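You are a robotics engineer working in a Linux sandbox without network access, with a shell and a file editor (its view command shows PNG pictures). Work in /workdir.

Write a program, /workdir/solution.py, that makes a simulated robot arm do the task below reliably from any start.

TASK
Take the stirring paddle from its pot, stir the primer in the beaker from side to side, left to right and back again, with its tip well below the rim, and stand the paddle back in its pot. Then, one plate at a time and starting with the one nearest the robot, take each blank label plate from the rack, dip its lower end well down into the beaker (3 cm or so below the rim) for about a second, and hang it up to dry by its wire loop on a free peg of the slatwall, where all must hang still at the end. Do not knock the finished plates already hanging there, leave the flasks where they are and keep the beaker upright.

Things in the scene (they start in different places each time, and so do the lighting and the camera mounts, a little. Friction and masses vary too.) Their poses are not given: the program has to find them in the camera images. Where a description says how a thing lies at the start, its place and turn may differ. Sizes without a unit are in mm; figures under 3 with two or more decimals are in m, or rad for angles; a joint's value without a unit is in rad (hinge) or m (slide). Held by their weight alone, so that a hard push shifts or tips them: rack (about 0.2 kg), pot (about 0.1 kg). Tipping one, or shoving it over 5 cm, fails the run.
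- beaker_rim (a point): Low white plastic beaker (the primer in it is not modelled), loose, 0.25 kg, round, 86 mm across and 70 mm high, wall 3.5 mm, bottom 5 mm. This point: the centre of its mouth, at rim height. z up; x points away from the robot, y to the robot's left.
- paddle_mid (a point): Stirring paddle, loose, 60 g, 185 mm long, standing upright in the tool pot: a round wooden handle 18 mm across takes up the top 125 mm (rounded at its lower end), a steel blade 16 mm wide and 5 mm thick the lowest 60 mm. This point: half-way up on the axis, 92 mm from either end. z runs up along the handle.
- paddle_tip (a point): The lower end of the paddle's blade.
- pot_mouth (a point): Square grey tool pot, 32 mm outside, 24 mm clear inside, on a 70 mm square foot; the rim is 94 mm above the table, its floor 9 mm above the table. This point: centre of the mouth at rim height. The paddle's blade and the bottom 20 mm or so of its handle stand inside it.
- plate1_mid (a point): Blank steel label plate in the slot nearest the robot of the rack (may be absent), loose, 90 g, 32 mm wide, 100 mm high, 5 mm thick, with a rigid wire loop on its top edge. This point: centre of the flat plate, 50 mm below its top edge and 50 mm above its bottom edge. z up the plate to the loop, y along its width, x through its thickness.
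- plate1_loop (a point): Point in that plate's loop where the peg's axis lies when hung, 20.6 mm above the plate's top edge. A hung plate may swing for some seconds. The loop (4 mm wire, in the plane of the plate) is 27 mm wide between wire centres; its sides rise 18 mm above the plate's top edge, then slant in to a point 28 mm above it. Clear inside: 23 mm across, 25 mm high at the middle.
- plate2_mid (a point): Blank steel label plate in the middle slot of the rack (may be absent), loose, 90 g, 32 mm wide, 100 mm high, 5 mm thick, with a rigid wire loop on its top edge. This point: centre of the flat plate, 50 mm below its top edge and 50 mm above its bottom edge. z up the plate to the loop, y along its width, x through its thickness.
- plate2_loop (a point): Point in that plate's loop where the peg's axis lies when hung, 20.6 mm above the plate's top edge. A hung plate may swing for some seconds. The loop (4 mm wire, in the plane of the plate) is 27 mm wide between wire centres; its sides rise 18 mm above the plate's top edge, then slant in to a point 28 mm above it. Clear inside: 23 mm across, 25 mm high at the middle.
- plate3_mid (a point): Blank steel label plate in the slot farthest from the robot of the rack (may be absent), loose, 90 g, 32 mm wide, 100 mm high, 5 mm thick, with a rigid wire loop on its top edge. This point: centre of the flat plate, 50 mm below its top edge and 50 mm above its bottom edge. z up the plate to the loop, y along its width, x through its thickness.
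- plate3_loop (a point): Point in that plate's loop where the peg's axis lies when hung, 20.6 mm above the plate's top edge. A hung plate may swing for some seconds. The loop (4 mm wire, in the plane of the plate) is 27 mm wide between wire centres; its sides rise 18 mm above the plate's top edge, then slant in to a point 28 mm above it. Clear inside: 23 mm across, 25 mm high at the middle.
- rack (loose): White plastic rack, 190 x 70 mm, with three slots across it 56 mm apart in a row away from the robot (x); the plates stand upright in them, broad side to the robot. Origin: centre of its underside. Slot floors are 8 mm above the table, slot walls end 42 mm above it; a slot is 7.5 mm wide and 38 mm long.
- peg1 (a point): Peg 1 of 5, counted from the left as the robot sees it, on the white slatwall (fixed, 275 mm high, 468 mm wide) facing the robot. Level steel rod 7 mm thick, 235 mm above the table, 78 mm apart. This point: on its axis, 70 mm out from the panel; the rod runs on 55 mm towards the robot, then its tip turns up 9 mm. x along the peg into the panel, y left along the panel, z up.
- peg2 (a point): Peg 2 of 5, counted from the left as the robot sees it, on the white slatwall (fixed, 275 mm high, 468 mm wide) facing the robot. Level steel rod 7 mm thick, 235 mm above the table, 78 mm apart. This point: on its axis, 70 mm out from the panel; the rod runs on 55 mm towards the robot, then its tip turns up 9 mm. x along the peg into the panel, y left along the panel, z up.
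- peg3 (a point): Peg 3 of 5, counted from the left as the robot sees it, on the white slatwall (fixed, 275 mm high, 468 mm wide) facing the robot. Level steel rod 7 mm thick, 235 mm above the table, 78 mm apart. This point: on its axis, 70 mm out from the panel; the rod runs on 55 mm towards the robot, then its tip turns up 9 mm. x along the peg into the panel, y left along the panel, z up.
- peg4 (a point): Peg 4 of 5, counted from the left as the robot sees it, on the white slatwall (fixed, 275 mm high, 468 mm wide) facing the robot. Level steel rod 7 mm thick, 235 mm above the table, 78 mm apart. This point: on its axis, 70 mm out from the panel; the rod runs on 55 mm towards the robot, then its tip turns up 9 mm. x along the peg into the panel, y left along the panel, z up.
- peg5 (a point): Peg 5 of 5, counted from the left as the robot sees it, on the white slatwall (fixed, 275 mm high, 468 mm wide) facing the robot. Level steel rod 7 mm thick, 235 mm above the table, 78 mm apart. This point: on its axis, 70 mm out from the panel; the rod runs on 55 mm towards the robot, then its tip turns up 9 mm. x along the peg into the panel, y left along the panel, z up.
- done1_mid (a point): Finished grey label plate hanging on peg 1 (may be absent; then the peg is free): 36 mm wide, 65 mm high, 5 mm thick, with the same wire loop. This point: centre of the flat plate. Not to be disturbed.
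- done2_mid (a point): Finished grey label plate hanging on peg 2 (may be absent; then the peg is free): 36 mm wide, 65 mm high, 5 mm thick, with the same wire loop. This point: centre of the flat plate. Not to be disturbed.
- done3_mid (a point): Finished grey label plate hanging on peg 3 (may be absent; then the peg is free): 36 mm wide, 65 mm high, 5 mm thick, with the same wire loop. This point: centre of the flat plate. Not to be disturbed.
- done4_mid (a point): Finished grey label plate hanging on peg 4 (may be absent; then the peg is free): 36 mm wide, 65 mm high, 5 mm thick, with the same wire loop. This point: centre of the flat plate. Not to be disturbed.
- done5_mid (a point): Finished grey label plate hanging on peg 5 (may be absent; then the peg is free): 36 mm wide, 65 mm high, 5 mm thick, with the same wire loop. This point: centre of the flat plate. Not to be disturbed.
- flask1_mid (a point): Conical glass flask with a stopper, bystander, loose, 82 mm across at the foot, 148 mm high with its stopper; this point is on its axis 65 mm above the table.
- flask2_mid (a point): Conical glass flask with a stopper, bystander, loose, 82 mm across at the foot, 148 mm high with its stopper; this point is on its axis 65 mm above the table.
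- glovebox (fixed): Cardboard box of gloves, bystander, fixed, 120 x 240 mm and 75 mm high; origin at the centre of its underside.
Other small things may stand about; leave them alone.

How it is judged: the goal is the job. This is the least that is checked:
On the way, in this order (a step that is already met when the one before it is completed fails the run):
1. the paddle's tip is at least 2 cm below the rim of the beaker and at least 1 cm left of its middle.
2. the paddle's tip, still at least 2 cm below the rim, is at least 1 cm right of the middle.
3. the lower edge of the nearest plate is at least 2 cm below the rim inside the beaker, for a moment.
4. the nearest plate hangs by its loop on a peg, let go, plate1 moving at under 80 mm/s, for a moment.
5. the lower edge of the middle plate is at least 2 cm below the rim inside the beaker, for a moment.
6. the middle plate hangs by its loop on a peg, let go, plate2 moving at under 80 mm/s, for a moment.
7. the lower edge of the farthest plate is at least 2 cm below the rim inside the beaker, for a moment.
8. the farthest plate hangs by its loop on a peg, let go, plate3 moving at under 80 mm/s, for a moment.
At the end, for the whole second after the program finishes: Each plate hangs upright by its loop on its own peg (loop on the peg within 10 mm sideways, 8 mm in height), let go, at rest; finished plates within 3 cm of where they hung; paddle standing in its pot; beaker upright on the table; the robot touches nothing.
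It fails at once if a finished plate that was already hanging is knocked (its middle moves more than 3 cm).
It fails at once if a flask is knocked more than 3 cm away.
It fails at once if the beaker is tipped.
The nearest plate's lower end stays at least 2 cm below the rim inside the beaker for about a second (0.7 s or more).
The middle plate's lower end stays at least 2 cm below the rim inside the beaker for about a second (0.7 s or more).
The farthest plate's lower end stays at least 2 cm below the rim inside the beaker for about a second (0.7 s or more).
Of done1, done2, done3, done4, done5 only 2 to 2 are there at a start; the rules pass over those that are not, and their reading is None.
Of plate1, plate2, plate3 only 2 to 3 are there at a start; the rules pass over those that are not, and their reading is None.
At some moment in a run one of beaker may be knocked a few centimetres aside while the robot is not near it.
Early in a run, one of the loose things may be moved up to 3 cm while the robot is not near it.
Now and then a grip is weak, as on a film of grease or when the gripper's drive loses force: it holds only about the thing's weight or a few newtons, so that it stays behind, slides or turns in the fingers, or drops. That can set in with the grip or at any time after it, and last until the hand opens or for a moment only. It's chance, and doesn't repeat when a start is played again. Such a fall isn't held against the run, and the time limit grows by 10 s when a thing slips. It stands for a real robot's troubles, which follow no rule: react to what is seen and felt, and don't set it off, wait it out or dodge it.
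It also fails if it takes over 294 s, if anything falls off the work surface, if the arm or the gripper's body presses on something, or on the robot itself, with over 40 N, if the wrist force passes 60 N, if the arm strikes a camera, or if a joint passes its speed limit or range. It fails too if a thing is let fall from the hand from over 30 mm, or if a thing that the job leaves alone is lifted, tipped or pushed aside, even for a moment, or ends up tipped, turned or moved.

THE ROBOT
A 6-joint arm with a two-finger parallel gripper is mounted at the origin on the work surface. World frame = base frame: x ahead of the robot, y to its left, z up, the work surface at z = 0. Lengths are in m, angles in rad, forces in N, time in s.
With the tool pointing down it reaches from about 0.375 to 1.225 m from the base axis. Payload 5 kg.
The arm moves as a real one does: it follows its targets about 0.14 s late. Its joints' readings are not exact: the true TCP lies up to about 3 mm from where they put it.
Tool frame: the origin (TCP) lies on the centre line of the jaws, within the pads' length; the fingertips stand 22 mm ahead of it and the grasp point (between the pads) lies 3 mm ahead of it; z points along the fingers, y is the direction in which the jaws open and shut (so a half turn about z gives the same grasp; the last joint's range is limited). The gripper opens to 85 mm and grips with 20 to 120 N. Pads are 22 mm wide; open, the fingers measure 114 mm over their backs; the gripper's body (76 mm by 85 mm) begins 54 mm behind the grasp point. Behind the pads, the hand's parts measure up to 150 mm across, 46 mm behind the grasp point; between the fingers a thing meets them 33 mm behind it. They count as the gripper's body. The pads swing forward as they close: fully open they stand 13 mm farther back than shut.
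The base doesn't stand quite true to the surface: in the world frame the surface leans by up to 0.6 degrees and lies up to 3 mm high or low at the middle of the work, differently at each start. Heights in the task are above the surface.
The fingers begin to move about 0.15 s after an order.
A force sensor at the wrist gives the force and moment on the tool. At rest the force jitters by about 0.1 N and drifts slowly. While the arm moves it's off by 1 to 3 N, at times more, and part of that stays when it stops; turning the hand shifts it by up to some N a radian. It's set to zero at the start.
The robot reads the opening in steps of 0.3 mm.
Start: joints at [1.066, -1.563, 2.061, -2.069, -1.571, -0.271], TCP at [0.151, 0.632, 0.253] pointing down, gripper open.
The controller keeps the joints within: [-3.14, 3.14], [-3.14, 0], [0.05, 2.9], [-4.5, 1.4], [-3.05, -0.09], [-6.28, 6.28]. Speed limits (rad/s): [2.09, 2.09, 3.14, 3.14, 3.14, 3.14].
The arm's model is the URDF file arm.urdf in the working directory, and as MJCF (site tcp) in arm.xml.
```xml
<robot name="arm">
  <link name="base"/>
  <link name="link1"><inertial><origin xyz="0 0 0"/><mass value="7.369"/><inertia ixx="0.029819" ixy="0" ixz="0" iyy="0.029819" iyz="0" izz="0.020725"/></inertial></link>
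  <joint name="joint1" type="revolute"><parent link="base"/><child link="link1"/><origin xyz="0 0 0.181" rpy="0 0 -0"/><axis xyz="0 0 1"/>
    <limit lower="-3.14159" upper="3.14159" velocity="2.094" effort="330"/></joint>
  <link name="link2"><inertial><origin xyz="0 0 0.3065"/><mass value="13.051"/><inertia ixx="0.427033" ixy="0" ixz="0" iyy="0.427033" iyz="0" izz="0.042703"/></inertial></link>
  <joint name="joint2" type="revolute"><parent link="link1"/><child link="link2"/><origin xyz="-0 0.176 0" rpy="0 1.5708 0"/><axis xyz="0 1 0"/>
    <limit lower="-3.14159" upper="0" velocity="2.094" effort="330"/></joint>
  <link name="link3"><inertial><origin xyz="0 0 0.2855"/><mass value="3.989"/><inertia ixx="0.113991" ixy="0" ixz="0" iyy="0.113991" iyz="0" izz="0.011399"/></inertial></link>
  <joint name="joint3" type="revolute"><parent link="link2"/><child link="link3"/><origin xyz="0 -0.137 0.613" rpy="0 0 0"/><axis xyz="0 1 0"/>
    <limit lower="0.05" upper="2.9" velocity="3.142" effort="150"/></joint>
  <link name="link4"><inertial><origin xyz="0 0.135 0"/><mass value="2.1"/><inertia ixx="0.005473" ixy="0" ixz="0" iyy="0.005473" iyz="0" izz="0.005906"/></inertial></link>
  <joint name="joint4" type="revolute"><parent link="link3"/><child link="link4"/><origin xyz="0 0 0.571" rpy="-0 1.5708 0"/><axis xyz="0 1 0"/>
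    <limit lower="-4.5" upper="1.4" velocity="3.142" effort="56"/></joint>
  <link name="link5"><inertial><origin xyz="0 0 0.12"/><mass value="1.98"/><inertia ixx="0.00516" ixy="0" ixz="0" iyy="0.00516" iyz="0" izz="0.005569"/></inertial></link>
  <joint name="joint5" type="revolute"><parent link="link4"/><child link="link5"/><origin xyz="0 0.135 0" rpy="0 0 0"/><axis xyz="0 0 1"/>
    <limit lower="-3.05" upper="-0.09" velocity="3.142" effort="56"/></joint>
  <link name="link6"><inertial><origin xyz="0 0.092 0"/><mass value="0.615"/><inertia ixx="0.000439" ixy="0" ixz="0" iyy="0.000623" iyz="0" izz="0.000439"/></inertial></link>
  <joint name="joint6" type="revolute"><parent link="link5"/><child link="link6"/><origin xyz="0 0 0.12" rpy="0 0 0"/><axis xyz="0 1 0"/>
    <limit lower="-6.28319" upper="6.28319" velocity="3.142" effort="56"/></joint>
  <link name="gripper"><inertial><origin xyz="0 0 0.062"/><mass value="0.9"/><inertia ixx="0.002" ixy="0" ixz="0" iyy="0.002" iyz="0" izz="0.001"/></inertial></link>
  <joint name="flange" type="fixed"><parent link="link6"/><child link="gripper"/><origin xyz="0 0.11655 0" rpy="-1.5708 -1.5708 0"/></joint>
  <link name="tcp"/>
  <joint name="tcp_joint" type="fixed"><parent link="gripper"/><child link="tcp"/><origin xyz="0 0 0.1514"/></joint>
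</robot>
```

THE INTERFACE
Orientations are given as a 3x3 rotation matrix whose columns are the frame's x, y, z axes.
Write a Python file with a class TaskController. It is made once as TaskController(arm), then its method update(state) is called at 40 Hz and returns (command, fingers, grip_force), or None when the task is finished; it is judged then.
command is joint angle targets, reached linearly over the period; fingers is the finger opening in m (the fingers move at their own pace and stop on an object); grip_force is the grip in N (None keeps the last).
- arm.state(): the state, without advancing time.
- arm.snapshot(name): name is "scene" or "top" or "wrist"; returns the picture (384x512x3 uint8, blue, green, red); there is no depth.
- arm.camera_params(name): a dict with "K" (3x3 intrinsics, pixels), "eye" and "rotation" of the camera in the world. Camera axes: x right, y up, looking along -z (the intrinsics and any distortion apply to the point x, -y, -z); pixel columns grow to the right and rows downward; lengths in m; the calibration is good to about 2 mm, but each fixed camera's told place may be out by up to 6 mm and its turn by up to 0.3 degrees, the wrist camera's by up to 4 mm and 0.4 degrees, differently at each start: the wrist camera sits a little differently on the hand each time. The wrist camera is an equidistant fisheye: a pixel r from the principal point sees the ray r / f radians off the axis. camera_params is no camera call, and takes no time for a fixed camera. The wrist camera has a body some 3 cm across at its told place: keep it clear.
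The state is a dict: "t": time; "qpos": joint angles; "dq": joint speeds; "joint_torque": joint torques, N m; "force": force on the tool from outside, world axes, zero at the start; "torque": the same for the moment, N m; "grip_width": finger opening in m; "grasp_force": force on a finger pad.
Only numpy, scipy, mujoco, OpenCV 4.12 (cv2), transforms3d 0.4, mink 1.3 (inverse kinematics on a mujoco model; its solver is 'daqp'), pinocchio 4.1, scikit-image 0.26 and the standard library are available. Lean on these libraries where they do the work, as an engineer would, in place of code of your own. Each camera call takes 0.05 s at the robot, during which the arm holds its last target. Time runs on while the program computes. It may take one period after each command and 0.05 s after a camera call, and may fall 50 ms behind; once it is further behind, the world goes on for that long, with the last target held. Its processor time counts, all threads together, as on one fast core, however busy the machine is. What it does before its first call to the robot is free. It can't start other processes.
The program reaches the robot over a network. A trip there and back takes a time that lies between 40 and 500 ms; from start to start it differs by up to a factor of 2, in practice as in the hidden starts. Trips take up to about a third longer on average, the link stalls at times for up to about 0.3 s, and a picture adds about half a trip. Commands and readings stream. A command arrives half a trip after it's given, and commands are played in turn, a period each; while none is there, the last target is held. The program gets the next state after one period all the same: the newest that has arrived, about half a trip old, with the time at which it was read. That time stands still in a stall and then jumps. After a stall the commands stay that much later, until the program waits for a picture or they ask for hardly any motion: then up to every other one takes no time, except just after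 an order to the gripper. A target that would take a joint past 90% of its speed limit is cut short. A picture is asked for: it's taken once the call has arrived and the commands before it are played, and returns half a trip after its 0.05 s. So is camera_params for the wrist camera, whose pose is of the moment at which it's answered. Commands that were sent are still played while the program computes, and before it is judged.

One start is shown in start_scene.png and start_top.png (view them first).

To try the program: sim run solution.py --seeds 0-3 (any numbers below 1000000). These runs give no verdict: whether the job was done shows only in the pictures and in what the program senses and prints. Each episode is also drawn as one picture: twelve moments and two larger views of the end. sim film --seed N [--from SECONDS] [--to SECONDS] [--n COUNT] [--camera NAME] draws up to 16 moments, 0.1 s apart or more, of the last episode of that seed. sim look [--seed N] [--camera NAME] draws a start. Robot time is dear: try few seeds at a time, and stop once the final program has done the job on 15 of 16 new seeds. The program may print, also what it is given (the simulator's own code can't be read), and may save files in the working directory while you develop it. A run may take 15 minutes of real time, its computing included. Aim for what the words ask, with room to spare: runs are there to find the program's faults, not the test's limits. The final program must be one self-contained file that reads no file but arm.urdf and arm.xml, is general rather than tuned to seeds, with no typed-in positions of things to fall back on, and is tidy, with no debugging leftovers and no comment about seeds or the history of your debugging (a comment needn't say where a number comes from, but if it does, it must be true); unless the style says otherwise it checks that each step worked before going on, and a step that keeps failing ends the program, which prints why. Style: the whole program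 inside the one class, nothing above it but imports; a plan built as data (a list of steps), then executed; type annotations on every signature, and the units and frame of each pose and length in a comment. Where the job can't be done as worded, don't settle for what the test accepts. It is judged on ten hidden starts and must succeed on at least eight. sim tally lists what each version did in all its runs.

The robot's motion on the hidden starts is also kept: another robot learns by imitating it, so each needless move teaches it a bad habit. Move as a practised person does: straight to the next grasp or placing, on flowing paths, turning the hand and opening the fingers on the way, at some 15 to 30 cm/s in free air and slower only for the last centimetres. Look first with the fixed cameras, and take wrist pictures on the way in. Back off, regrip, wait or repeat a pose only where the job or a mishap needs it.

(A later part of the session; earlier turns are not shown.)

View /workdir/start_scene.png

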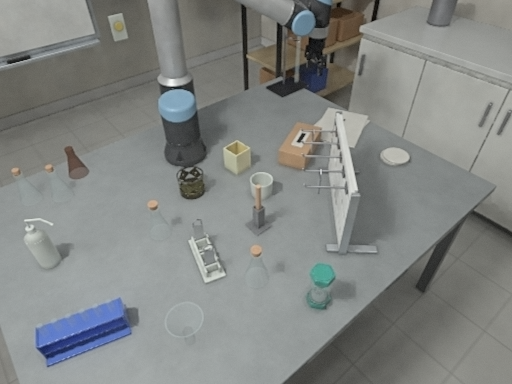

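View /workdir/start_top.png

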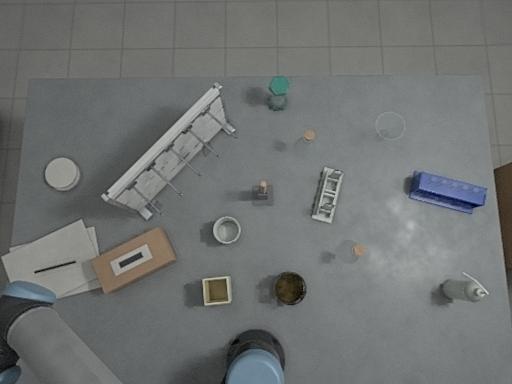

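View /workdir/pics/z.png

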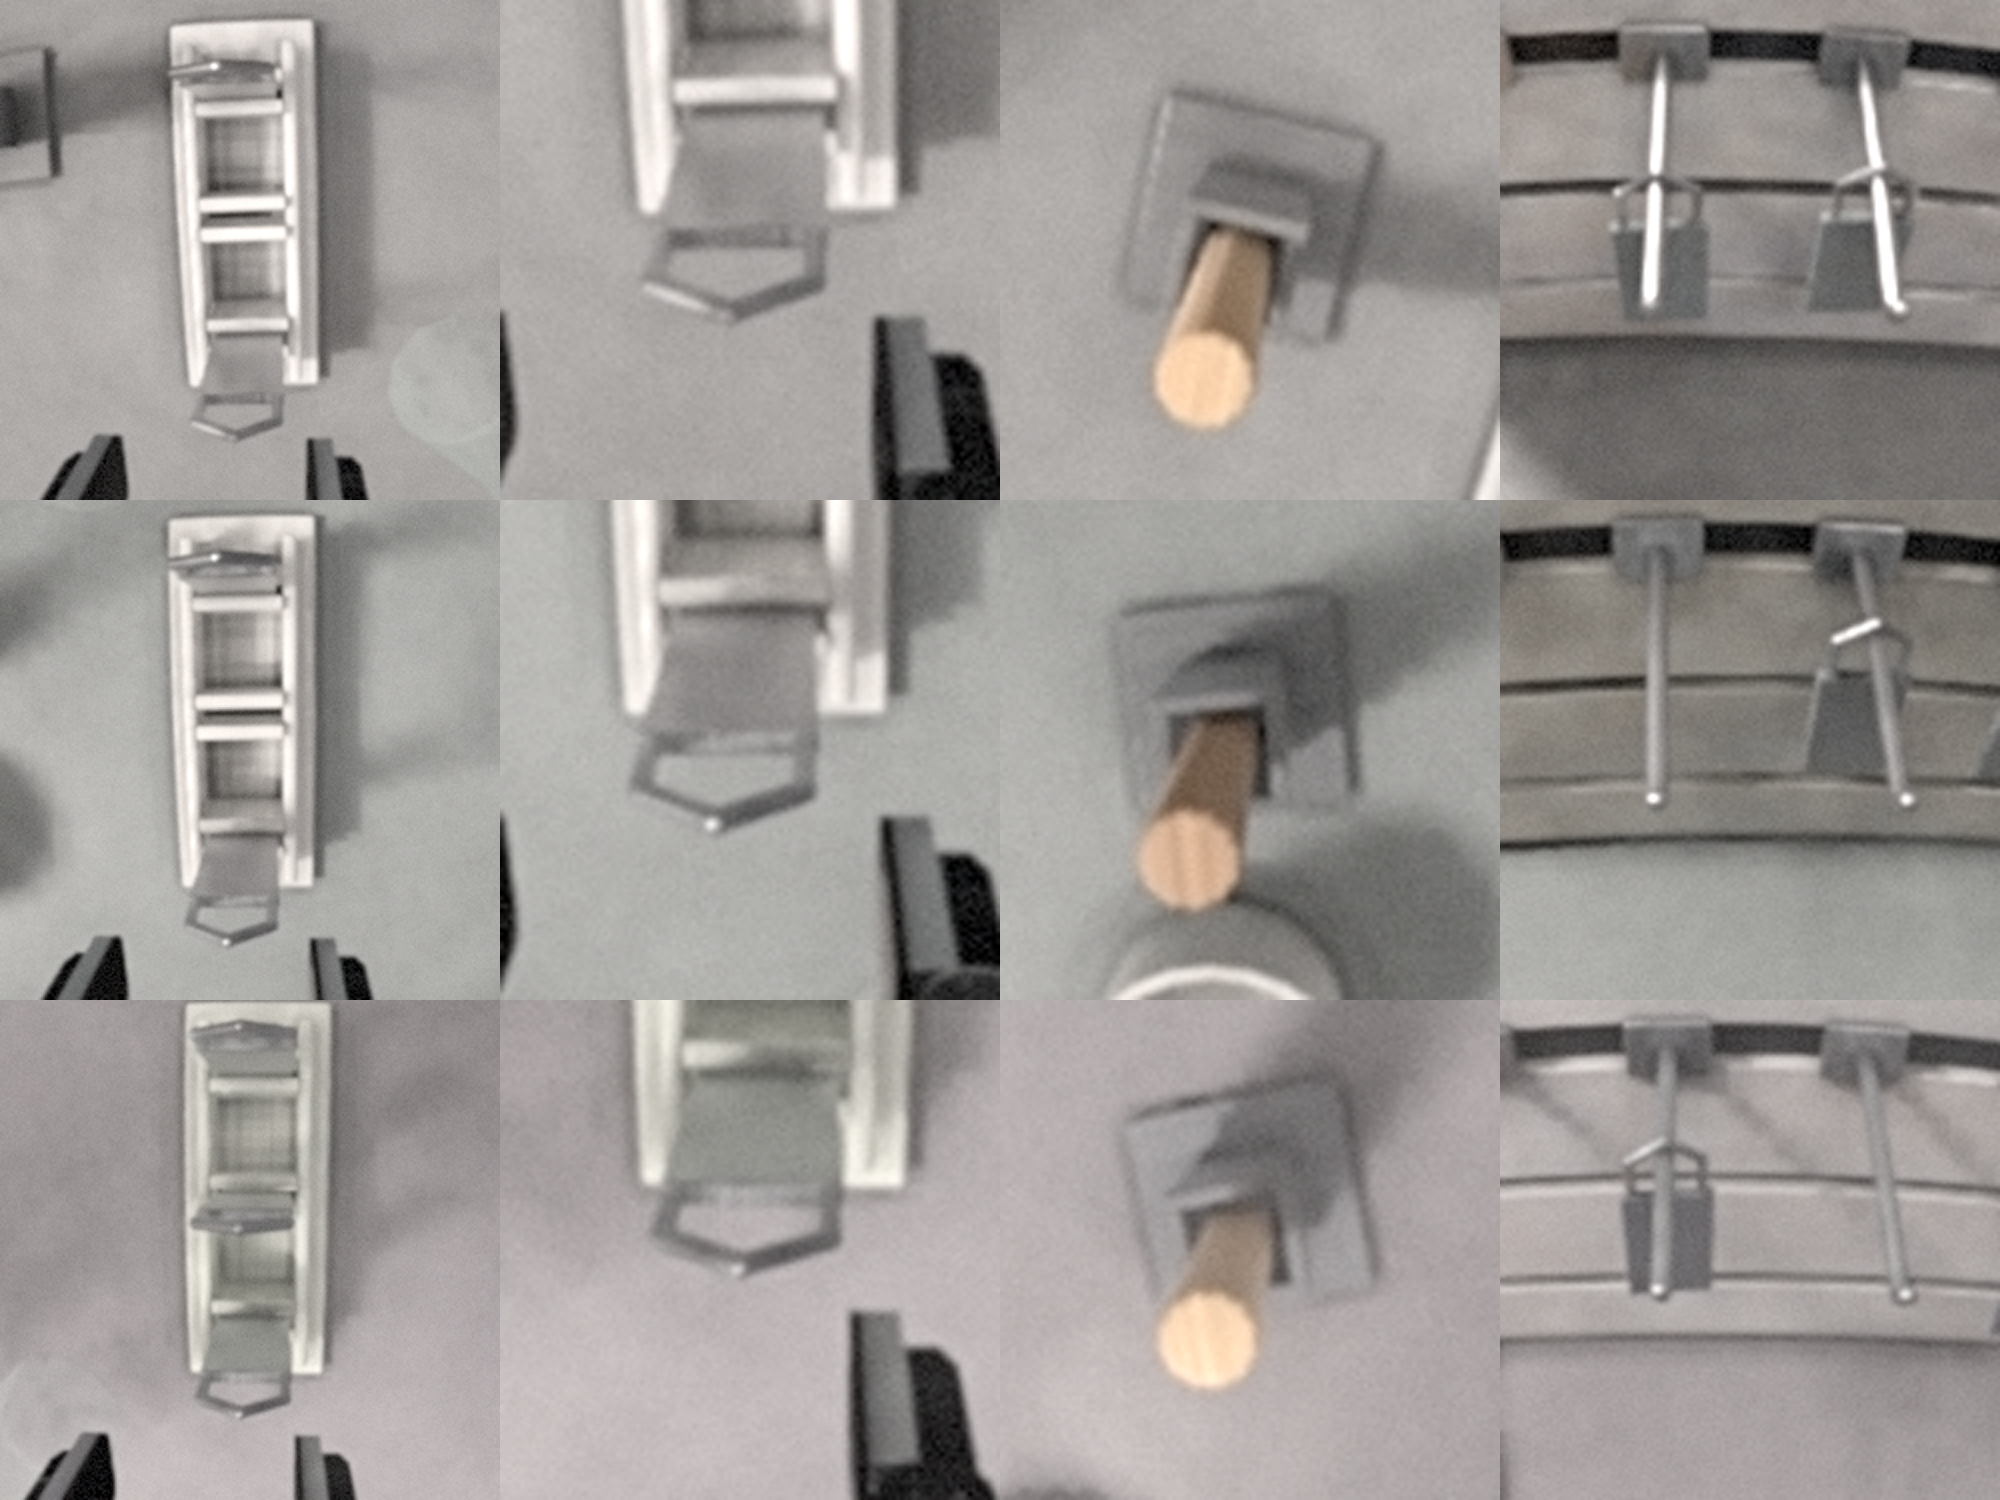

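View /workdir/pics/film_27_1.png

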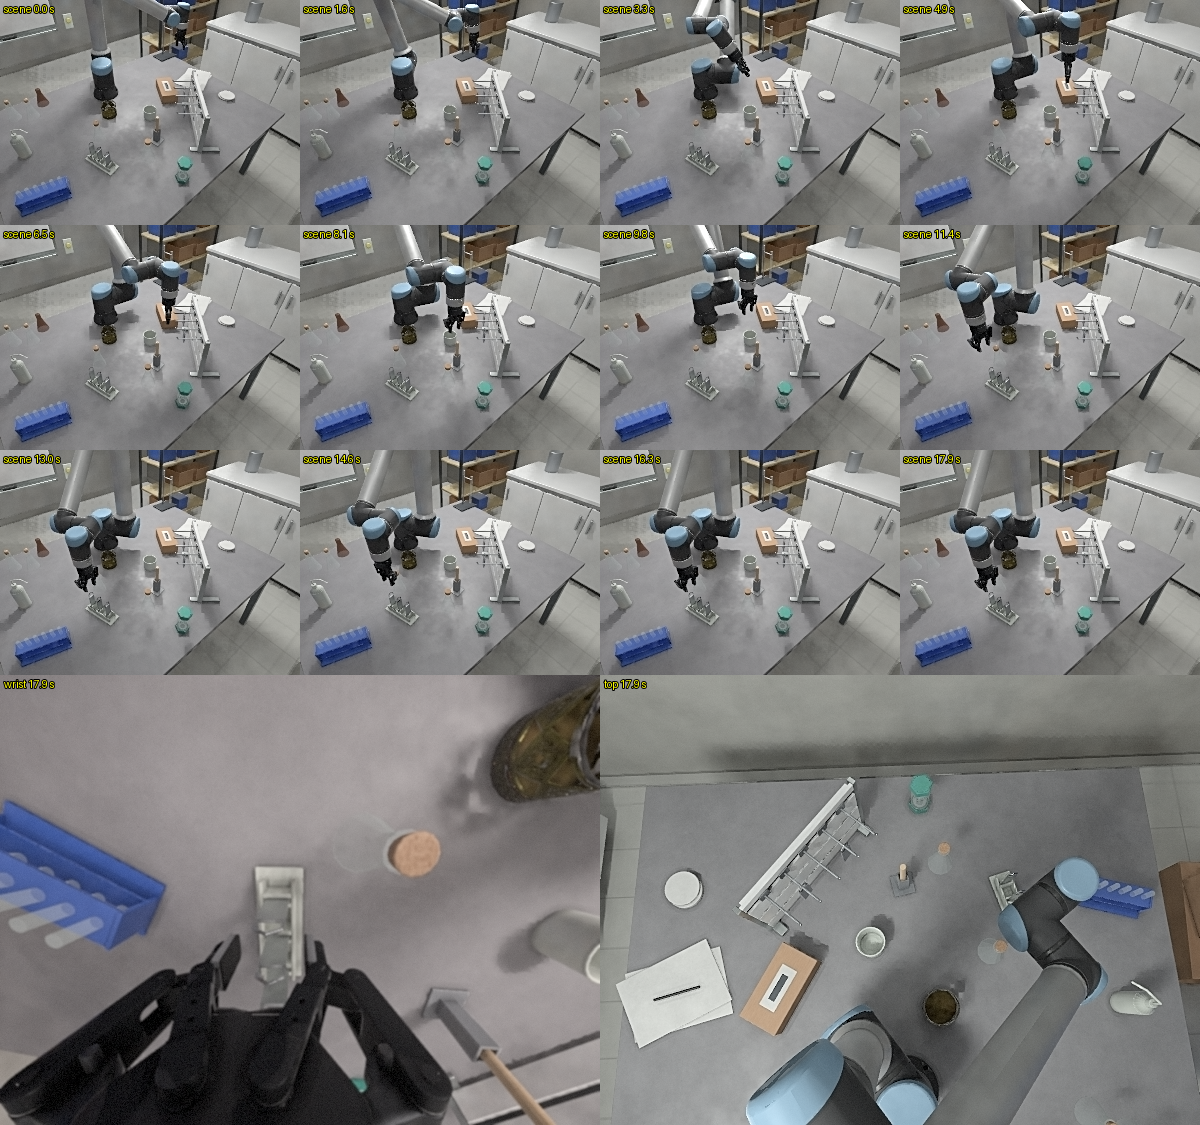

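```bash
cd /workdir; cat > dev/fitlab.py <<'E'
import pickle,cv2,numpy as np,time,glob,sys
from types import SimpleNamespace as NS
from scipy.spatial.transform import Rotation
import mujoco
cv2.setNumThreads(1);np.set_printoptions(precision=4,suppress=True,linewidth=160)
rng=np.random.default_rng(0)
m=mujoco.MjModel.from_xml_path('arm.xml');dd=mujoco.MjData(m)
def fk(q):
    dd.qpos[:]=q;mujoco.mj_kinematics(m,dd);T=np.eye(4);T[:3,:3]=dd.site_xmat[0].reshape(3,3);T[:3,3]=dd.site_xpos[0];return T
def pose(x=0,y=0,z=0,rx=0,ry=0,rz=0):
    T=np.eye(4);T[:3,:3]=Rotation.from_rotvec([rx,ry,rz]).as_matrix();T[:3,3]=x,y,z;return T
def app(T,P): return P@T[:3,:3].T+T[:3,3]
def mk(img,c,fish=True,wood=False):
    T=np.eye(4);T[:3,:3]=c['rotation']*[1,-1,-1];T[:3,3]=c['eye']
    b=cv2.GaussianBlur(img.astype(np.float32),(0,0),.8)
    g=np.log((b[...,2]+20)/(b[...,0]+20)) if wood else np.log(b.mean(2)+20)
    gr=np.dstack([cv2.Sobel(g,-1,1,0),cv2.Sobel(g,-1,0,1)])/8
    u=gr/np.sqrt((gr**2).sum(2,keepdims=True)+.02**2)
    F=np.dstack([u[...,0]**2-u[...,1]**2,2*u[...,0]*u[...,1],u])
    return NS(img=img,T=T,K=c['K'],fish=fish,gr=gr,F={s:cv2.GaussianBlur(F,(0,0),s) for s in(2.,1.)})
def proj(v,P):
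    c=(P-v.T[:3,3])@v.T[:3,:3]
    r=np.hypot(c[...,0],c[...,1])+1e-9
    s=np.arctan2(r,c[...,2])/r if v.fish else 1/c[...,2]
    return c[...,:2]*s[...,None]*v.K[0,0]+v.K[:2,2]
def line(a,b,step=4,rad=0,bright=(0,0,0)):
    a,b=np.array(a,float),np.array(b,float);L=np.linalg.norm(b-a);n=max(1,round(L/step));P=a+(b-a)*((np.arange(n)+.5)/n)[:,None]
    return np.vstack([np.c_[P/1e3,np.tile(np.r_[(b-a)/L,bright,r/1e3],(n,1))] for r in({rad,-rad})])
def ring(c,r,n,inward=0,a0=0,a1=2*np.pi):
    a=a0+(np.arange(n)+.5)/n*(a1-a0);u=np.c_[np.cos(a),np.sin(a),0*a]
    return np.c_[(c+r*u)/1e3,np.cross([0,0,1],u),-inward*u,0*a]
def lay(v,E,T):
    P=app(T,E[:,:3]);t=E[:,3:6]@T[:3,:3].T
    side=np.cross(t,P-v.T[:3,3]);P=P+side/np.linalg.norm(side,axis=1,keepdims=True)*E[:,9:]
    u=proj(v,P);d=proj(v,P+1e-4*t)-u;n=d[:,::-1]*[1,-1]/(np.linalg.norm(d,axis=1,keepdims=True)+1e-12)
    s=np.sign(((proj(v,P+1e-4*E[:,6:9]@T[:3,:3].T)-u)*n).sum(1))
    arm=P-T[:3,3];mv=[np.broadcast_to(a,P.shape) for a in T[:3,:3].T]+[np.cross(a,arm) for a in T[:3,:3].T]
    J=(proj(v,P+1e-4*np.array(mv))-u)/1e-4
    return u,n,s,J
def samp(F,U): 
    return cv2.remap(F,U.astype(np.float32),None,cv2.INTER_LINEAR)
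def fit(v,E,T0,spread,M=2000,sig=None):
    spread=np.array(spread,float);free=spread>0
    def scorer(T):
        u,n,s,J=lay(v,E,T);w=np.c_[(s==0)*(n[:,0]**2-n[:,1]**2),(s==0)*2*n[:,0]*n[:,1],n*s[:,None]].astype(np.float32).ravel()/len(u)
        return lambda D,b:samp(v.F[b],(D@J.reshape(6,-1)).reshape(len(D),-1,2)+u).reshape(len(D),-1)@w,np.sqrt((J**2).sum(2).mean(1))
    sc,gain=scorer(T0);D=rng.uniform(-1,1,(M,6))*spread;s=sc(D,2.)
    cands=[]
    for _ in range(4):
        d=D[s.argmax()];s[np.linalg.norm((D-d)*gain,axis=1)<5]=-9
        sc2,_=scorer(T0@pose(*d));mu=np.zeros(6);C=np.diag(np.minimum(3/gain,spread/2)**2)
        for b in(2.,2.,1.,1.,1.):
            X=rng.multivariate_normal(mu,C,120);X=np.clip(X+d,-spread,spread)-d;q=sc2(X,b)-.02*(((X+d)[:,free]/spread[free])**2).sum(1);el=X[np.argsort(-q)[:15]];C=.7*np.cov(el.T)+.3*C;mu=el.mean(0)
        cands.append((q.max(),d+mu))
    q,d=max(cands,key=lambda c:c[0])
    off=np.arange(-2.5,2.6,.25)
    for _ in range(3):
        u,n,s,J=lay(v,E,T0@pose(*d));g=(samp(v.gr,u[:,None]+off[:,None]*n[:,None])*n[:,None]).sum(2);g=np.where(s[:,None]==0,abs(g),g*s[:,None])
        k=g.argmax(1);pk=g.max(1);ok=(k>0)&(k<len(off)-1)&(pk>.006)
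        gg=np.maximum(g-.7*pk[:,None],1e-9);r=(gg*off).sum(1)/gg.sum(1)
        w=ok*np.minimum(pk/.03,1)/(1+r*r)*30/len(u);A=(J*n).sum(2).T[:,free];Pi=np.diag((2/spread[free])**2)
        d[free]+=np.linalg.solve(A.T@(A*w[:,None])*4+Pi,A.T@(w*r)*4-Pi@d[free])
    T=T0@pose(*d)
    return T,float(scorer(T)[0](np.zeros((1,6)),1.)[0]),d
def draw(v,items,S=4,half=70):
    im=cv2.resize(cv2.convertScaleAbs(v.img,alpha=1.2),None,fx=S,fy=S,interpolation=cv2.INTER_CUBIC);us=[]
    for E,T in items:
        u=lay(v,E,T)[0];us.append(u)
        for p in u: cv2.circle(im,tuple(np.rint((p+.5)*S-.5).astype(int)),max(1,S//2),(0,0,255),-1)
    u=np.vstack(us);c=(u.min(0)+u.max(0))/2;h=max(half,(u.max(0)-u.min(0)).max()/2+8)
    return cv2.resize(cv2.getRectSubPix(im,(int(2*h*S),)*2,tuple(c*S)),(500,500),interpolation=cv2.INTER_AREA)
def pads(w,tip0=22,th=7.5):
    h=w*500;tip=tip0-57.2+np.sqrt(57.5**2-(h-5.7)**2)
    return np.vstack([e for s in(-1,1) for e in(line((-11,s*h,tip),(11,s*h,tip),3,bright=(0,-s,0)),line((-11,s*h,tip-25),(-11,s*h,tip),3,bright=(0,-s,0)),line((11,s*h,tip),(11,s*(h+th),tip),.8,bright=(1,0,0)))])
PEGS=np.vstack([e for y in np.arange(-2,3)*78 for e in(line((-52,y,0),(55,y,0),10,3.5),line((-65,y,9),(-55,y,0),5,3.5),line((-67.5,y-1.5,7),(-67.5,y+1.5,7),1))])
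RACK=np.vstack([line((-95,s*35,8),(95,s*35,8),10,bright=(0,-s,0)) for s in(-1,1)]+[line((s*95,-35,8),(s*95,35,8),6,bright=(-s,0,0)) for s in(-1,1)]+[line((x+s*a,-18,42),(x+s*a,18,42),9,bright=(s*b,0,0)) for x in(-56,0,56) for s in(-1,1) for a,b in((3.75,1),(9.75,-1))])
pts=[(0,-13.5,101),(0,-13.5,118),(0,0,128),(0,13.5,118),(0,13.5,101)]
LOOP=np.vstack([line(a,b,2.5,2) for a,b in zip(pts,pts[1:])]+[line((2.5,s*16,40),(2.5,s*16,100),8) for s in(-1,1)]+[line((-2.5,-11,100),(-2.5,11,100),3)])
BEAK=np.vstack([ring(np.zeros(3),43,40,1),ring(np.zeros(3),39.5,40,-1)])
def sq(h,z,step): 
    c=[(h,h,z),(h,-h,z),(-h,-h,z),(-h,h,z),(h,h,z)];return np.vstack([line(a,b,step) for a,b in zip(c,c[1:])])
POT=np.vstack([sq(35,5,6),sq(16,94,4),sq(12,94,3)])
HANDLE=np.vstack([ring(np.zeros(3),9,16,1,np.pi/2,3*np.pi/2),line((0,0,-95),(0,0,0),5,9)])
if __name__=='__main__':
  ds=[]
  for i in range(24):
    d=pickle.load(open(f'data/s{i}.pkl','rb'));v=mk(d['wrist'],d['wrist_p']);T,q,x=fit(v,pads(.0854),fk(d['state']['qpos']),[.007]*3+[0]*3);ds.append(np.r_[x[:3]*1e3,q])
  print(np.array(ds).T.round(1),np.mean(ds,0),np.std(ds,0))
  rows=[];rows2=[]
  for f in sorted(glob.glob('data/ex_*')):
    d=pickle.load(open(f,'rb'));W,Rk,B,P=d['c'];print(f);r=[]
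    def V(n,**k): return mk(d[n]['wrist'],d[n]['wrist_p'],**k)
    def go(n,E,T,sp,**k):
        v=V(n,**k);t=time.time();T,q,x=fit(v,E,T,sp);print(n,T[:3,3]*1e3,Rotation.from_matrix(T[:3,:3]).as_rotvec(),round(q,2),x[:3]*1e3,round(time.time()-t,3));return T,draw(v,[(E,T)],half=40)
    for n in('w_high','pad','r_out'):
        T,im=go(n,pads(d[n]['state']['grip_width']),fk(d[n]['state']['qpos']),[.007]*3+[0]*3)
    r.append(im)
    for n in('w_tilt','w_high','w_pre'): T,im=go(n,PEGS,pose(W[1],W[2],.235,rz=W[4]),[.02,.015,.01,.012,.012,.06]);r.append(im)
    rows.append(np.hstack(r));r=[]
    for n in('beak','r_out0','r_out'): T,im=go(n,RACK,pose(Rk[1],Rk[2],0,rz=Rk[4]),[.015,.015,.008,0,0,.1])
    r.append(im)
    T,im=go('r_out',LOOP,T@pose(-.056,0,.008),[.002,.004,.003,0,.08,0]);r.append(im)
    for n in('w_high','beak'): T,im=go(n,BEAK,pose(B[1],B[2],.07),[.04,.04,.008,0,0,0])
    T,im=go('pad',POT,pose(P[1],P[2],0),[.015,.015,.008,0,0,.8]);r.append(im)
    T,im=go('pad',HANDLE,pose(P[1],P[2],.194),[.015,.015,.008,.06,.06,0],wood=True);r.append(im)
    rows2.append(np.hstack(r))
  cv2.imwrite('pics/z.png',np.vstack([rows[0],rows2[0],rows2[2]]))
E
python dev/fitlab.py
```

View /workdir/pics/z.png

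```text
[[-2.3 -6.8 -3.3 -0.5 -0.2  2.2 -0.6 -0.9 -1.9 -6.2 -2.9 -4.3 -1.4  0.8 -2.4  0.2 -2.9  1.6 -3.4 -1.1 -0.6  0.1 -2.3 -0.9]
 [-0.7 -0.4  2.6  2.   1.9  2.6  1.   3.3  0.8 -1.2 -0.4  3.1  4.2  1.7  2.6 -1.7  1.3  1.2  2.6 -0.1  2.2  2.2  2.4  2.4]
 [-3.3  3.2 -2.  -4.   0.6 -0.3 -3.7 -5.3 -2.7  6.7 -1.3 -0.8 -2.8 -4.8 -2.8 -5.1 -4.1 -4.1 -4.7 -3.3 -3.8 -2.7 -1.1 -5.5]
 [ 0.8  0.7  0.7  0.8  0.8  0.7  0.8  0.9  0.7  0.8  0.8  0.8  0.8  0.7  0.7  0.8  0.9  0.6  0.8  0.9  0.8  0.8  0.7  0.7]] [-1.6711  1.4882 -2.4084  0.7707] [2.1519 1.509  2.7692 0.0729]
data/ex_1799217225091.pkl
w_high [515.6174  92.7972 363.8013] [-2.9711 -1.018  -0.0026] 0.85 [-2.4083  3.0615 -3.8955] 0.016
pad [ 589.3614 -180.6269  273.9941] [-3.1416 -0.0008  0.0001] 0.91 [-2.5731  2.8055 -4.0034] 0.016
r_out [ 480.681  -284.8951  183.9071] [-3.1128  0.4227  0.0004] 0.9 [-2.4715  2.6857 -3.6869] 0.017
w_tilt [604.2188 163.4367 235.1739] [ 0.0019 -0.0002  0.6488] 0.64 [10.6161 -1.3572  0.1739] 0.03
w_high [600.7115 161.5492 234.9259] [ 0.0063 -0.0001  0.6586] 0.56 [ 6.6881 -0.698  -0.0741] 0.035
w_pre [598.2896 160.4117 235.2141] [0.0036 0.0013 0.656 ] 0.33 [ 4.0774 -0.1117  0.2141] 0.037
beak [ 526.7148 -297.0633   -4.223 ] [ 0.      0.     -0.2503] 0.62 [-11.1262  -2.1074  -4.223 ] 0.024
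r_out0 [ 529.8342 -299.5769   -4.0867] [ 0.     0.    -0.246] 0.81 [-7.4494 -3.6978 -4.0867] 0.024
r_out [ 529.5    -299.0125   -3.6724] [ 0.      0.     -0.2459] 0.73 [-7.922  -3.2431 -3.6724] 0.024
r_out [ 475.305  -286.5251    3.4897] [-0.0014 -0.0116 -0.2459] 0.52 [ 0.3954 -1.0818 -0.838 ] 0.02
w_high [447.9449  44.8519  71.0599] [0. 0. 0.] 0.62 [-0.0551  0.8519  1.0599] 0.019
beak [446.6831  44.2966  74.0959] [0. 0. 0.] 0.76 [-1.3169  0.2966  4.0959] 0.019
pad [ 617.224  -182.5169    2.0596] [ 0.      0.     -0.1609] 0.31 [-4.776  -4.5169  2.0596] 0.025
pad [ 617.2079 -181.8725  194.4273] [ 0.0194 -0.0402  0.    ] 0.78 [-4.7921 -3.8725  0.4273] 0.017
data/ex_1799217225252.pkl
w_high [541.0799 141.1067 365.9799] [-2.991  -0.9582 -0.0026] 0.9 [-1.5684  3.5462 -6.0917] 0.016
pad [548.7717 -40.494  277.0043] [-3.1416 -0.0017  0.0001] 0.84 [-1.2096  3.7474 -6.983 ] 0.016
r_out [ 522.8131 -236.8923  186.2722] [-3.1389 -0.1257  0.0003] 0.88 [-1.4255  3.3367 -6.1066] 0.015
w_tilt [631.7835 208.2924 239.1605] [0.0017 0.0011 0.6356] 0.46 [11.0376 -1.3772  4.1605] 0.03
w_high [630.5239 205.999  241.7503] [ 0.0084 -0.0014  0.6404] 0.62 [ 8.68   -2.5119  6.7503] 0.033
w_pre [628.7664 204.0808 240.2322] [ 0.0118 -0.0012  0.6406] 0.32 [ 6.135  -3.0519  5.2322] 0.036
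beak [ 572.1303 -229.8501   -1.4832] [0.     0.     0.0844] 0.61 [-7.9125 -0.2185 -1.4832] 0.024
r_out0 [ 574.3338 -231.2141    0.9781] [0.     0.     0.0866] 0.74 [-5.825  -1.7542  0.9781] 0.024
r_out [ 573.7704 -231.361     1.4085] [0.     0.     0.0852] 0.73 [-6.3983 -1.8557  1.4085] 0.025
r_out [ 518.3704 -237.8794    9.139 ] [ 0.0005 -0.0119  0.0852] 0.52 [ 0.2462 -1.7788 -0.2696] 0.019
w_high [470.797  -31.3244  72.0254] [0. 0. 0.] 0.41 [ 1.797  -6.3244  2.0254] 0.019
beak [472.166  -31.1339  78.1779] [0. 0. 0.] 0.77 [ 3.166  -6.1339  8.1779] 0.02
pad [579.936  -37.3294   6.2624] [0.     0.     0.0428] 0.39 [-0.064  -0.3294  6.2624] 0.025
pad [579.316  -38.7965 197.032 ] [0.0424 0.0718 0.    ] 0.84 [-0.684  -1.7965  3.032 ] 0.017
data/ex_1799217227838.pkl
w_high [537.3739 117.5374 364.9342] [-2.8545 -1.3096 -0.0022] 0.87 [-1.1788 -0.397  -5.0427] 0.016
pad [581.9992  -9.5739 275.6566] [-3.1416 -0.0023  0.0001] 0.82 [-0.9245 -0.2728 -5.6428] 0.017
r_out [ 486.1138 -361.8346  185.628 ] [-3.1083 -0.454   0.0002] 0.87 [-0.9387 -0.46   -5.4634] 0.017
w_tilt [616.2114 202.3709 233.8985] [0.0003 0.0007 0.8641] 0.35 [14.311  -3.7929 -1.1015] 0.032
w_high [614.9329 201.1746 236.4802] [ 0.0069 -0.      0.8587] 0.61 [12.5703 -3.6044  1.4802] 0.03
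w_pre [614.2133 200.6434 235.2372] [ 0.0058 -0.0004  0.8635] 0.26 [11.6982 -3.4057  0.2372] 0.035
beak [ 540.6378 -347.9382   -2.2511] [0.     0.     0.2826] 0.32 [-0.9013 -1.7537 -2.2511] 0.028
r_out0 [ 544.8317 -353.5476   -0.1833] [0.     0.     0.2777] 0.67 [ 1.5134 -8.3281 -0.1833] 0.023
r_out [ 545.1153 -353.2388   -0.8171] [0.    0.    0.277] 0.58 [ 1.8735 -8.1133 -0.8171] 0.025
r_out [ 491.5708 -369.2721    7.2907] [ 0.0006 -0.0045  0.277 ] 0.59 [ 0.112  -0.7818  0.1078] 0.019
w_high [424.4087  90.6258  74.7302] [0. 0. 0.] 0.62 [-2.5913 -1.3742  4.7302] 0.019
beak [425.5898  90.4239  77.1409] [0. 0. 0.] 0.76 [-1.4102 -1.5761  7.1409] 0.019
pad [616.5928 -10.9274   3.5367] [0.     0.     0.1629] 0.33 [ 3.5928 -0.9274  3.5367] 0.024
pad [615.3788 -14.6476 192.9312] [0.0336 0.078  0.    ] 0.75 [ 2.3788 -4.6476 -1.0688] 0.017
```

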